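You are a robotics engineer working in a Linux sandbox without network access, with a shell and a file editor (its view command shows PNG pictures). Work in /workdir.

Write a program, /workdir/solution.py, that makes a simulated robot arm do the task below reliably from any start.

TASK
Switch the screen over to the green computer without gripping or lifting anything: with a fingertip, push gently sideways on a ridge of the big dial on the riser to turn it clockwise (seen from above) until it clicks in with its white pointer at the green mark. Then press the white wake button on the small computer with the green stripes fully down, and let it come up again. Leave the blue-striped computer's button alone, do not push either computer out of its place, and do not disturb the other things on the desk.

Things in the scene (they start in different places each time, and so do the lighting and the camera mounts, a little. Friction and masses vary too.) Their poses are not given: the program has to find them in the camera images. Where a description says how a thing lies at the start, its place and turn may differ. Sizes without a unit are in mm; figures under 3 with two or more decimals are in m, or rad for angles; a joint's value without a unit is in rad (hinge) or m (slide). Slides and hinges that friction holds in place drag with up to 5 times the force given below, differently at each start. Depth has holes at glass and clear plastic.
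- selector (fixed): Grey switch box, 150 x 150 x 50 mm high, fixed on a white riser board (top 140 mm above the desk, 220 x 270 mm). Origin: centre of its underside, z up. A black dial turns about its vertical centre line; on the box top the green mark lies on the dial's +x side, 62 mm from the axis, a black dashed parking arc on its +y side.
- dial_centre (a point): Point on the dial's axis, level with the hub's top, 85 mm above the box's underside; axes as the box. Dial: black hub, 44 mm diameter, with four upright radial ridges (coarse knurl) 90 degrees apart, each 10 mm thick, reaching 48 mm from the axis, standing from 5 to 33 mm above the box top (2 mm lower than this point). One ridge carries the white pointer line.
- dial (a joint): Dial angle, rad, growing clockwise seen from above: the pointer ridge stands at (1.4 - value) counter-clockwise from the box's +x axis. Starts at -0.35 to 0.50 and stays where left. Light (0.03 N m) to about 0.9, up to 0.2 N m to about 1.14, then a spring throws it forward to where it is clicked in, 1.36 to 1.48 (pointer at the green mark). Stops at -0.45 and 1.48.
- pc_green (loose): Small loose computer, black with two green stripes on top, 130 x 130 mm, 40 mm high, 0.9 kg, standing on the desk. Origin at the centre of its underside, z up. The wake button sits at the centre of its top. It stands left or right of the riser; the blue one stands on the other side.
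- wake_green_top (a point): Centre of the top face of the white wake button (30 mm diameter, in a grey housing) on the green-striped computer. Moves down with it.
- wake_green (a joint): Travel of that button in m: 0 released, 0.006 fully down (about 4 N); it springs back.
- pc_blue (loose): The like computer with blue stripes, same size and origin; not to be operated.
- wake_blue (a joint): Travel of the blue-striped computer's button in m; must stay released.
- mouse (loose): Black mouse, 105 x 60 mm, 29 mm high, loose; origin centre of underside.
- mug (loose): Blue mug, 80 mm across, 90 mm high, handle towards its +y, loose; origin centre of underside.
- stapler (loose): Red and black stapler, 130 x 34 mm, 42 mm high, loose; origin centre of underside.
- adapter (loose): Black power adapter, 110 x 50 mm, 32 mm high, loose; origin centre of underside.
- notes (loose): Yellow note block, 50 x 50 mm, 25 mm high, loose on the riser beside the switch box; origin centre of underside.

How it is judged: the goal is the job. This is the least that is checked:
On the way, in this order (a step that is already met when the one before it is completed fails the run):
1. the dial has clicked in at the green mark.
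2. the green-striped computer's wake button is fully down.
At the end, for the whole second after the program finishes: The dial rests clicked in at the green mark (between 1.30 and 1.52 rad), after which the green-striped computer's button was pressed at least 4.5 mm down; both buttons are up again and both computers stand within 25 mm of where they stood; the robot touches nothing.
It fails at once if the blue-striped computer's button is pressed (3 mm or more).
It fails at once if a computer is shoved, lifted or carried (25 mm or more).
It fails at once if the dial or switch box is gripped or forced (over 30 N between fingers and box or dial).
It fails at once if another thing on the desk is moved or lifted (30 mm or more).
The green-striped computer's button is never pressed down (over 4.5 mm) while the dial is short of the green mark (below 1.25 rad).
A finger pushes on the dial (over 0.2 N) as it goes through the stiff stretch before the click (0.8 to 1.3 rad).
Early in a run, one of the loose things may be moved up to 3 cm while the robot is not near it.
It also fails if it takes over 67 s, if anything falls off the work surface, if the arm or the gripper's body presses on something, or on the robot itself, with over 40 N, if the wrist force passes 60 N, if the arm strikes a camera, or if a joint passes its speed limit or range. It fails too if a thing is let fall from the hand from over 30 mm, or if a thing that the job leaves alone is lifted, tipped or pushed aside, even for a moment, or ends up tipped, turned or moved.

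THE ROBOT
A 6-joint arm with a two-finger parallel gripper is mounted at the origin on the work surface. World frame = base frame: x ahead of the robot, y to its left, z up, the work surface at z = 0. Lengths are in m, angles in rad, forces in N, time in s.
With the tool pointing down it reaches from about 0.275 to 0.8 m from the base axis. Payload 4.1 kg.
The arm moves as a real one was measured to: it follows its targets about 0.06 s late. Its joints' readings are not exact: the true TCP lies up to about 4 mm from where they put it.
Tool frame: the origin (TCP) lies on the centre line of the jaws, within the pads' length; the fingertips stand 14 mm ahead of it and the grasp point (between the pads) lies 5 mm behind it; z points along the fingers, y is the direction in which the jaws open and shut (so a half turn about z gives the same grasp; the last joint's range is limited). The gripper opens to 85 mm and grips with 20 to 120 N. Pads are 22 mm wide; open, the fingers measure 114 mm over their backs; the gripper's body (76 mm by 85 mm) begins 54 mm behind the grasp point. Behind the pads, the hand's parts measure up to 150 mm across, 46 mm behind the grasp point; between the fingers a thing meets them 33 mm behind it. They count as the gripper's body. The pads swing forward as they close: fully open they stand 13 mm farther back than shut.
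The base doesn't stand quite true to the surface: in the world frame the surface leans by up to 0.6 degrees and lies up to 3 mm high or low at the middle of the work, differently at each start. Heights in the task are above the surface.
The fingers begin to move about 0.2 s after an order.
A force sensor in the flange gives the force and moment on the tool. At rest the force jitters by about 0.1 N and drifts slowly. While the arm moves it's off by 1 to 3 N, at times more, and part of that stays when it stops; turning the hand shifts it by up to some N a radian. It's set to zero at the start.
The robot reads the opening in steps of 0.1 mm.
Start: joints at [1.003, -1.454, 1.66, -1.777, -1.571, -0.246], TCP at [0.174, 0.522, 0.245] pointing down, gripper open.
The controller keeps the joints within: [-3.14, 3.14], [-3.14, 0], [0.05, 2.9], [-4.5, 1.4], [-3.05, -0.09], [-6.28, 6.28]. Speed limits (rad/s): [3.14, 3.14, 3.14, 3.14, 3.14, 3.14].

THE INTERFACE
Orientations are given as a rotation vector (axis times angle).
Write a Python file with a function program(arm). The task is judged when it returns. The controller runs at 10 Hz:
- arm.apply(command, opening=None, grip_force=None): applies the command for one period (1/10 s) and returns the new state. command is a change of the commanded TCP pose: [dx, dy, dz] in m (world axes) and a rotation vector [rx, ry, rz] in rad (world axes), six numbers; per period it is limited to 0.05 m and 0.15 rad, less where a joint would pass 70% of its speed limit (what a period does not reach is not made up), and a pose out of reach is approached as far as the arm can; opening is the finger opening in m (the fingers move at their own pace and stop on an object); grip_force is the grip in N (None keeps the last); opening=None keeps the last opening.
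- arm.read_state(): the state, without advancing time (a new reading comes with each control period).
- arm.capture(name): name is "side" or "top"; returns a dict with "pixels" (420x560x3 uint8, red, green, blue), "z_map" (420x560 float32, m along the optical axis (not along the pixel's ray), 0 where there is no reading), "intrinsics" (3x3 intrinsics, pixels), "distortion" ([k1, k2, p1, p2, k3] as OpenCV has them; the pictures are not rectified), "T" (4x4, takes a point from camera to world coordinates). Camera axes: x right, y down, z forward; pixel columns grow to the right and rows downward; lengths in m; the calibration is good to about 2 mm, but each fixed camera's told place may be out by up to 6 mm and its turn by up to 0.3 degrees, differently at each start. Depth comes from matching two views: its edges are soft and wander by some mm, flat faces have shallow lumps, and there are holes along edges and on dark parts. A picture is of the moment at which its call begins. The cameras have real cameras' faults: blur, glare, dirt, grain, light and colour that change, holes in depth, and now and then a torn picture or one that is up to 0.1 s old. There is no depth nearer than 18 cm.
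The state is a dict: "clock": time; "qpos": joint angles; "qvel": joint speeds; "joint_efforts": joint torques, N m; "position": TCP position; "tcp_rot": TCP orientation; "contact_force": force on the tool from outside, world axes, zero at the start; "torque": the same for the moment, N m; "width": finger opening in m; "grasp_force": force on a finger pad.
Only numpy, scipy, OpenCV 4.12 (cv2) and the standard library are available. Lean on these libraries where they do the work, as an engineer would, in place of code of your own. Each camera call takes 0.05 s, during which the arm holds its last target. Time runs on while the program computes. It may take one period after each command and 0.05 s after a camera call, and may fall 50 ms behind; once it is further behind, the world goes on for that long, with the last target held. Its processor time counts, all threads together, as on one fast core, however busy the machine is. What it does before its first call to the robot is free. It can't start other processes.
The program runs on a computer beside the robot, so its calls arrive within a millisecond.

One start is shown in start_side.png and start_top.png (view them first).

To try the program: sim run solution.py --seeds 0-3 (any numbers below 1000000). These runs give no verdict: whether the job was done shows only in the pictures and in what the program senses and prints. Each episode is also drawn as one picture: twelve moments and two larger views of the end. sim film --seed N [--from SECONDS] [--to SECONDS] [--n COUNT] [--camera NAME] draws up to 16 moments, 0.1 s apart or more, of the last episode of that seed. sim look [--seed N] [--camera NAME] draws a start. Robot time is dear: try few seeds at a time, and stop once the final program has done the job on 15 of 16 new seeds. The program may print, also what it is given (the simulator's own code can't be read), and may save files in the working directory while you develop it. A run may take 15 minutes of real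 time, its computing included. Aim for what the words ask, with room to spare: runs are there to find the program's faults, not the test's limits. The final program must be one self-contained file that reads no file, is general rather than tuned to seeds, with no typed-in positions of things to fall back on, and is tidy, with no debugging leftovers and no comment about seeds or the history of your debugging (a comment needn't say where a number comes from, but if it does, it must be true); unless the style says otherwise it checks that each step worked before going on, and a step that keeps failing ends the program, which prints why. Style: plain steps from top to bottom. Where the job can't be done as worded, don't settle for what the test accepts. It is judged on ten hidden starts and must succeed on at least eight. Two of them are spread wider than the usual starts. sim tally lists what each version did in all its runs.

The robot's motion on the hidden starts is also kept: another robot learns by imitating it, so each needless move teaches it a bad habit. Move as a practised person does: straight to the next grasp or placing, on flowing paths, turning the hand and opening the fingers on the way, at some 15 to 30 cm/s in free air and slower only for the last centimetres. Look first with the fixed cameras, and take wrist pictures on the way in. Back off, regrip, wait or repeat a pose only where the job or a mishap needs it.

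View /workdir/start_side.png

View /workdir/start_top.png

```bash
cd /workdir; ls -la; sim --help; sim run --help; sim film --help; sim look --help; nproc; python3 -c "import matplotlib; print(matplotlib.__version__)"
```

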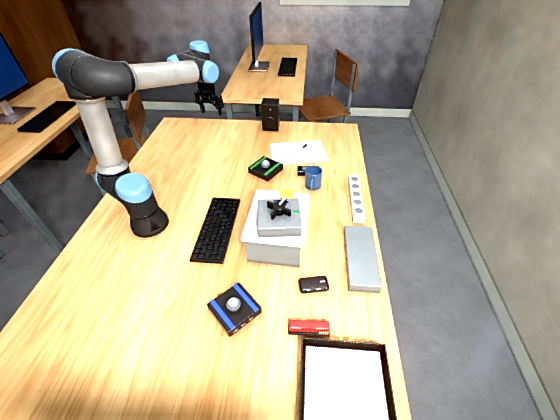

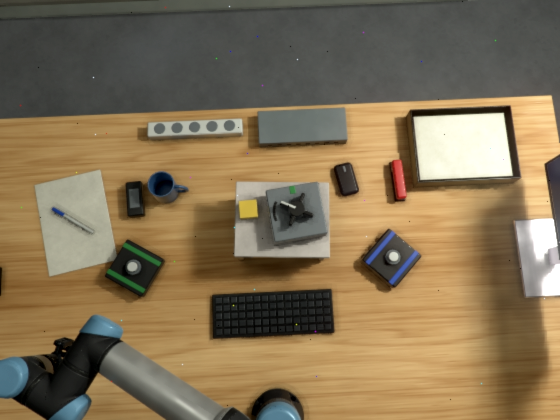

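```text
total 556
drwxr-xr-x  3 agent agent   4096 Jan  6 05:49 .
drwxr-xr-x 23 root  root    4096 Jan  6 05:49 ..
drwxr-xr-x  2 agent agent   4096 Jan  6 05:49 pics
-rw-r--r--  1 agent agent 303551 Jan  1  1970 start_side.png
-rw-r--r--  1 agent agent 249615 Jan  1  1970 start_top.png
usage: sim [-h] {run,look,film,tally} ...

positional arguments:
  {run,look,film,tally}

options:
  -h, --help            show this help message and exit
usage: sim run [-h] [--seeds SEEDS] [--film] program

positional arguments:
  program

options:
  -h, --help     show this help message and exit
  --seeds SEEDS
  --film
usage: sim film [-h] [--seed SEED] [--from START] [--to STOP] [--n N]
                [--camera CAMERA]

options:
  -h, --help       show this help message and exit
  --seed SEED
  --from START
  --to STOP
  --n N
  --camera CAMERA
usage: sim look [-h] [--seed SEED] [--camera CAMERA]

options:
  -h, --help       show this help message and exit
  --seed SEED
  --camera CAMERA
4
Traceback (most recent call last):
  File "<string>", line 1, in <module>
    import matplotlib; print(matplotlib.__version__)
    ^^^^^^^^^^^^^^^^^
ModuleNotFoundError: No module named 'matplotlib'
```

```bash
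cd /workdir; mkdir -p data; cat > grab.py <<'E'
import numpy as np, pickle, time
def program(arm):
    s=arm.read_state(); print(s)
    d={'state':s,'top':[],'side':[]}
    for i in range(3):
        for n in ('top','side'):
            d[n].append(arm.capture(n))
    for n in ('top','side'):
        c=d[n][0]; print(n,c['intrinsics'],c['distortion'],c['T'],list(c))
    pickle.dump(d,open('/workdir/data/%d.pkl'%int(time.time()*1000),'wb'))
E
time sim run grab.py --seeds 0-7; ls data pics
```

```text
seed 0: ran (1.6 s)
  peaks (forces smoothed over 0.04 s; joint_speed as a share of its limit): {'wrist_N': 0.02, 'joint_speed': 0.0}
  printed:
    {'clock': 0.0, 'qpos': array([ 1.002876, -1.453512,  1.660044, -1.777296, -1.5708  , -0.246156]), 'qvel': array([ 0.0013287 , -0.00035024, -0.00190188, -0.00082142, -0.00192756,
           -0.00018813]), 'joint_efforts': array([-1.75008371e-02, -2.82120918e+01, -2.26362596e+01, -2.50683898e+00,
           -9.92155162e-03,  1.41028220e-03]), 'position': array([0.17393707, 0.52173667, 0.24529085]), 'tcp_rot': array([ 2.54859268e+00,  1.83689501e+00, -4.50557236e-05]), 'contact_force': array([0., 0., 0.]), 'torque': array([-3.01709311e-05, -4.24514640e-04,  2.56793321e-04]), 'grasp_force': 0.0, 'width': 0.085359}
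    top [[535.55833333   0.         279.03333333]
     [  0.         534.88166667 215.24      ]
     [  0.           0.           1.        ]] [0. 0. 0. 0. 0.] [[-0.0206645  -0.97620706  0.21585356  0.24348665]
     [-0.99975597  0.02186293  0.00316553 -0.03499792]
     [-0.00780941 -0.21573547 -0.97642062  1.61525205]
     [ 0.          0.          0.          1.        ]] ['pixels', 'z_map', 'intrinsics', 'distortion', 'T']
    side [[304.71    0.    283.595]
     [  0.    304.71  213.175]
     [  0.      0.      1.   ]] [0. 0. 0. 0. 0.] [[ 0.9947866   0.0733364  -0.07086173  0.64889999]
     [ 0.1017462  -0.66688261  0.73818378 -0.86698904]
     [ 0.00687929 -0.74154525 -0.67086758  0.91307287]
     [ 0.          0.          0.          1.        ]] ['pixels', 'z_map', 'intrinsics', 'distortion', 'T']
seed 1: ran (1.6 s)
  peaks (forces smoothed over 0.04 s; joint_speed as a share of its limit): {'wrist_N': 0.02, 'joint_speed': 0.0}
  printed:
    {'clock': 0.0, 'qpos': array([ 1.0029  , -1.453488,  1.660008, -1.77732 , -1.570788, -0.246084]), 'qvel': array([-0.00020315,  0.00054179, -0.00151363, -0.00012337,  0.00228902,
            0.00183512]), 'joint_efforts': array([-2.70774345e-01, -2.78452441e+01, -2.26915163e+01, -2.52196177e+00,
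           -1.17037635e-02,  3.31685323e-03]), 'position': array([0.17393292, 0.52175975, 0.24529786]), 'tcp_rot': array([-2.54864185e+00, -1.83683750e+00, -5.29476614e-07]), 'contact_force': array([0., 0., 0.]), 'torque': array([0.00492037, 0.00328005, 0.00185405]), 'grasp_force': 0.0, 'width': 0.085359}
    top [[535.55833333   0.         279.03333333]
     [  0.         534.88166667 215.24      ]
     [  0.           0.           1.        ]] [0. 0. 0. 0. 0.] [[-3.49154504e-02 -9.76301989e-01  2.13577475e-01  2.39244095e-01]
     [-9.99350932e-01  3.60036202e-02  1.20620471e-03 -1.45387147e-02]
     [-8.86718234e-03 -2.13396733e-01 -9.76925385e-01  1.63623434e+00]
     [ 0.00000000e+00  0.00000000e+00  0.00000000e+00  1.00000000e+00]] ['pixels', 'z_map', 'intrinsics', 'distortion', 'T']
    side [[304.71    0.    283.595]
     [  0.    304.71  213.175]
     [  0.      0.      1.   ]] [0. 0. 0. 0. 0.] [[ 0.99654556  0.03173314 -0.07674605  0.65600672]
     [ 0.07765797 -0.68356852  0.72574328 -0.8470553 ]
     [-0.02943107 -0.72919619 -0.68367151  0.92910274]
     [ 0.          0.          0.          1.        ]] ['pixels', 'z_map', 'intrinsics', 'distortion', 'T']
seed 2: ran (1.6 s)
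  peaks (forces smoothed over 0.04 s; joint_speed as a share of its limit): {'wrist_N': 0.03, 'joint_speed': 0.0}
  printed:
    {'clock': 0.0, 'qpos': array([ 1.002948, -1.453488,  1.66002 , -1.777296, -1.570824, -0.24606 ]), 'qvel': array([-0.00064529, -0.00087252,  0.00227337,  0.00021569,  0.00237412,
           -0.00182869]), 'joint_efforts': array([ 4.25426297e-02, -2.83046503e+01, -2.26230842e+01, -2.50320867e+00,
           -8.17820373e-03, -2.55590354e-03]), 'position': array([0.1739102 , 0.52175439, 0.24528965]), 'tcp_rot': array([ 2.54859663e+00,  1.83685138e+00, -3.11246645e-05]), 'contact_force': array([0., 0., 0.]), 'torque': array([-7.55332016e-05,  7.14821692e-04,  5.39042357e-04]), 'grasp_force': 0.0, 'width': 0.085359}
    top [[535.55833333   0.         279.03333333]
     [  0.         534.88166667 215.24      ]
     [  0.           0.           1.        ]] [0. 0. 0. 0. 0.] [[-0.07361374 -0.9724935   0.22099187  0.23424714]
     [-0.99727696  0.07276848 -0.01197513 -0.0098477 ]
     [-0.0044355  -0.22127164 -0.97520213  1.63788712]
     [ 0.          0.          0.          1.        ]] ['pixels', 'z_map', 'intrinsics', 'distortion', 'T']
    side [[304.71    0.    283.595]
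     [  0.    304.71  213.175]
     [  0.      0.      1.   ]] [0. 0. 0. 0. 0.] [[ 0.99580883  0.07294734 -0.05516756  0.6429172 ]
     [ 0.09043078 -0.6951219   0.71318148 -0.85021118]
     [ 0.01367651 -0.71518126 -0.69880521  0.94509642]
     [ 0.          0.          0.          1.        ]] ['pixels', 'z_map', 'intrinsics', 'distortion', 'T']
seed 3: ran (1.6 s)
  peaks (forces smoothed over 0.04 s; joint_speed as a share of its limit): {'wrist_N': 0.02, 'joint_speed': 0.0}
  printed:
    {'clock': 0.0, 'qpos': array([ 1.002912, -1.453488,  1.659996, -1.777296, -1.570752, -0.246096]), 'qvel': array([-0.00124228,  0.00108686,  0.00027302,  0.00113652, -0.00023988,
           -0.00115565]), 'joint_efforts': array([ 3.11203519e-01, -2.83482257e+01, -2.26177190e+01, -2.49763424e+00,
            8.25119583e-03, -4.18992855e-04]), 'position': array([0.17391763, 0.52176505, 0.24530126]), 'tcp_rot': array([-2.54859626e+00, -1.83685112e+00,  3.78775152e-05]), 'contact_force': array([0., 0., 0.]), 'torque': array([-0.00387353,  0.0006067 ,  0.00295289]), 'grasp_force': 0.0, 'width': 0.085359}
    top [[535.55833333   0.         279.03333333]
     [  0.         534.88166667 215.24      ]
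     [  0.           0.           1.        ]] [0. 0. 0. 0. 0.] [[ 0.02302141 -0.97838433  0.20550942  0.23390736]
     [-0.99972152 -0.02146311  0.00980898 -0.01999158]
     [-0.00518608 -0.20567801 -0.97860598  1.63435643]
     [ 0.          0.          0.          1.        ]] ['pixels', 'z_map', 'intrinsics', 'distortion', 'T']
    side [[304.71    0.    283.595]
     [  0.    304.71  213.175]
     [  0.      0.      1.   ]] [0. 0. 0. 0. 0.] [[ 0.99524479  0.07803041 -0.05830147  0.61921829]
     [ 0.09585509 -0.67822807  0.72857291 -0.84066936]
     [ 0.01730915 -0.73069689 -0.68248256  0.9117362 ]
     [ 0.          0.          0.          1.        ]] ['pixels', 'z_map', 'intrinsics', 'distortion', 'T']
seed 4: ran (1.6 s)
  peaks (forces smoothed over 0.04 s; joint_speed as a share of its limit): {'wrist_N': 0.02, 'joint_speed': 0.0}
  printed:
    {'clock': 0.0, 'qpos': array([ 1.002912, -1.453488,  1.66002 , -1.777272, -1.570788, -0.246108]), 'qvel': array([-0.00024441,  0.00052239, -0.00044041, -0.00141354, -0.00054698,
            0.00055935]), 'joint_efforts': array([-1.91481751e-01, -2.78634951e+01, -2.26923126e+01, -2.52076039e+00,
           -1.40367967e-02, -1.91455430e-03]), 'position': array([0.17391777, 0.5217479 , 0.24528725]), 'tcp_rot': array([ 2.54860556e+00,  1.83688105e+00, -8.70504056e-05]), 'contact_force': array([0., 0., 0.]), 'torque': array([ 0.00068713, -0.00128517,  0.00601396]), 'grasp_force': 0.0, 'width': 0.085359}
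    top [[535.55833333   0.         279.03333333]
     [  0.         534.88166667 215.24      ]
     [  0.           0.           1.        ]] [0. 0. 0. 0. 0.] [[ 0.06842819 -0.97392541  0.21630274  0.23639059]
     [-0.99764206 -0.06794765  0.00966654 -0.02564555]
     [ 0.00528277 -0.21645417 -0.97627849  1.64197446]
     [ 0.          0.          0.          1.        ]] ['pixels', 'z_map', 'intrinsics', 'distortion', 'T']
    side [[304.71    0.    283.595]
     [  0.    304.71  213.175]
     [  0.      0.      1.   ]] [0. 0. 0. 0. 0.] [[ 0.98924581  0.0956865  -0.11062021  0.66950744]
     [ 0.14617217 -0.67336007  0.72472057 -0.87303736]
     [-0.00514126 -0.73309638 -0.68010533  0.94795276]
     [ 0.          0.          0.          1.        ]] ['pixels', 'z_map', 'intrinsics', 'distortion', 'T']
seed 5: ran (1.6 s)
  peaks (forces smoothed over 0.04 s; joint_speed as a share of its limit): {'wrist_N': 0.02, 'joint_speed': 0.0}
  printed:
    {'clock': 0.0, 'qpos': array([ 1.002912, -1.453512,  1.660008, -1.777344, -1.570776, -0.246132]), 'qvel': array([ 0.00071767,  0.00238672, -0.0011885 , -0.00233245,  0.0010249 ,
           -0.00043639]), 'joint_efforts': array([-2.23591495e-02, -2.83275213e+01, -2.26259808e+01, -2.49990730e+00,
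           -1.63663146e-02,  1.59105526e-03]), 'position': array([0.17392632, 0.52176709, 0.24531306]), 'tcp_rot': array([-2.54856331e+00, -1.83689707e+00, -6.36300715e-05]), 'contact_force': array([0., 0., 0.]), 'torque': array([-0.00578778, -0.00203563, -0.00049378]), 'grasp_force': 0.0, 'width': 0.085359}
    top [[535.55833333   0.         279.03333333]
     [  0.         534.88166667 215.24      ]
     [  0.           0.           1.        ]] [0. 0. 0. 0. 0.] [[-0.08274604 -0.97353228  0.2130446   0.23595475]
     [-0.99650384  0.08330343 -0.00637503 -0.01755041]
     [-0.01154105 -0.21282727 -0.97702168  1.62396459]
     [ 0.          0.          0.          1.        ]] ['pixels', 'z_map', 'intrinsics', 'distortion', 'T']
    side [[304.71    0.    283.595]
     [  0.    304.71  213.175]
     [  0.      0.      1.   ]] [0. 0. 0. 0. 0.] [[ 0.99720497  0.03548048 -0.06575238  0.63150759]
     [ 0.07257821 -0.66895012  0.73975546 -0.85887401]
     [-0.01773818 -0.74246001 -0.6696555   0.9269116 ]
     [ 0.          0.          0.          1.        ]] ['pixels', 'z_map', 'intrinsics', 'distortion', 'T']
seed 6: ran (1.6 s)
  peaks (forces smoothed over 0.04 s; joint_speed as a share of its limit): {'wrist_N': 0.02, 'joint_speed': 0.0}
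  printed:
    {'clock': 0.0, 'qpos': array([ 1.002876, -1.453524,  1.660008, -1.777308, -1.570836, -0.246072]), 'qvel': array([-1.19190401e-03,  1.80468760e-03, -2.93789640e-05, -5.91144896e-04,
           -7.03779619e-04,  5.24021713e-04]), 'joint_efforts': array([-2.38940303e-01, -2.79516813e+01, -2.26778620e+01, -2.51353411e+00,
           -1.24105341e-02,  1.57981866e-03]), 'position': array([0.17395267, 0.52174375, 0.24531586]), 'tcp_rot': array([2.54866067e+00, 1.83678136e+00, 6.34159762e-05]), 'contact_force': array([0., 0., 0.]), 'torque': array([ 0.00071587, -0.00387328,  0.00267077]), 'grasp_force': 0.0, 'width': 0.085359}
    top [[535.55833333   0.         279.03333333]
     [  0.         534.88166667 215.24      ]
     [  0.           0.           1.        ]] [0. 0. 0. 0. 0.] [[ 2.16730696e-02 -9.80078366e-01  1.97425110e-01  2.74431947e-01]
     [-9.99755287e-01 -2.21215064e-02 -6.60702201e-05 -3.24235920e-02]
     [ 4.43209482e-03 -1.97375366e-01 -9.80317970e-01  1.63157736e+00]
     [ 0.00000000e+00  0.00000000e+00  0.00000000e+00  1.00000000e+00]] ['pixels', 'z_map', 'intrinsics', 'distortion', 'T']
    side [[304.71    0.    283.595]
     [  0.    304.71  213.175]
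     [  0.      0.      1.   ]] [0. 0. 0. 0. 0.] [[ 0.99073962  0.10281184 -0.08868337  0.65551532]
     [ 0.1347     -0.66221174  0.73711025 -0.86294738]
     [ 0.01705649 -0.74222997 -0.66992816  0.92866996]
     [ 0.          0.          0.          1.        ]] ['pixels', 'z_map', 'intrinsics', 'distortion', 'T']
seed 7: ran (1.6 s)
  peaks (forces smoothed over 0.04 s; joint_speed as a share of its limit): {'wrist_N': 0.02, 'joint_speed': 0.0}
  printed:
    {'clock': 0.0, 'qpos': array([ 1.002888, -1.453488,  1.659996, -1.777356, -1.570788, -0.246132]), 'qvel': array([-7.87246865e-04,  3.54376980e-05,  2.14010805e-04, -4.25920388e-04,
            2.05935290e-03, -9.44203882e-04]), 'joint_efforts': array([ 1.35744425e-01, -2.84016689e+01, -2.26103422e+01, -2.49079682e+00,
           -7.86957119e-03, -4.90965348e-03]), 'position': array([0.17394639, 0.52176897, 0.24530726]), 'tcp_rot': array([-2.54859440e+00, -1.83687301e+00, -7.05942378e-05]), 'contact_force': array([0., 0., 0.]), 'torque': array([ 0.00456436, -0.00159094, -0.0042143 ]), 'grasp_force': 0.0, 'width': 0.085359}
    top [[535.55833333   0.         279.03333333]
     [  0.         534.88166667 215.24      ]
     [  0.           0.           1.        ]] [0. 0. 0. 0. 0.] [[ 8.78458484e-02 -9.68994536e-01  2.30938730e-01  2.14920768e-01]
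     [-9.96133969e-01 -8.53428716e-02  2.08256859e-02 -3.79959041e-02]
     [-4.71001467e-04 -2.31875364e-01 -9.72745390e-01  1.61736769e+00]
     [ 0.00000000e+00  0.00000000e+00  0.00000000e+00  1.00000000e+00]] ['pixels', 'z_map', 'intrinsics', 'distortion', 'T']
    side [[304.71    0.    283.595]
     [  0.    304.71  213.175]
     [  0.      0.      1.   ]] [0. 0. 0. 0. 0.] [[ 0.99683749  0.04042482 -0.06841671  0.62593255]
     [ 0.07772846 -0.67510049  0.73361953 -0.87373059]
     [-0.01653172 -0.73661738 -0.67610764  0.93037145]
     [ 0.          0.          0.          1.        ]] ['pixels', 'z_map', 'intrinsics', 'distortion', 'T']
8 run
data:
1799214614344.pkl
1799214614530.pkl
1799214614850.pkl
1799214614998.pkl
1799214621728.pkl
1799214622228.pkl
1799214622378.pkl
1799214622970.pkl

pics:

real	0m16.003s
user	0m0.041s
sys	0m0.001s
```

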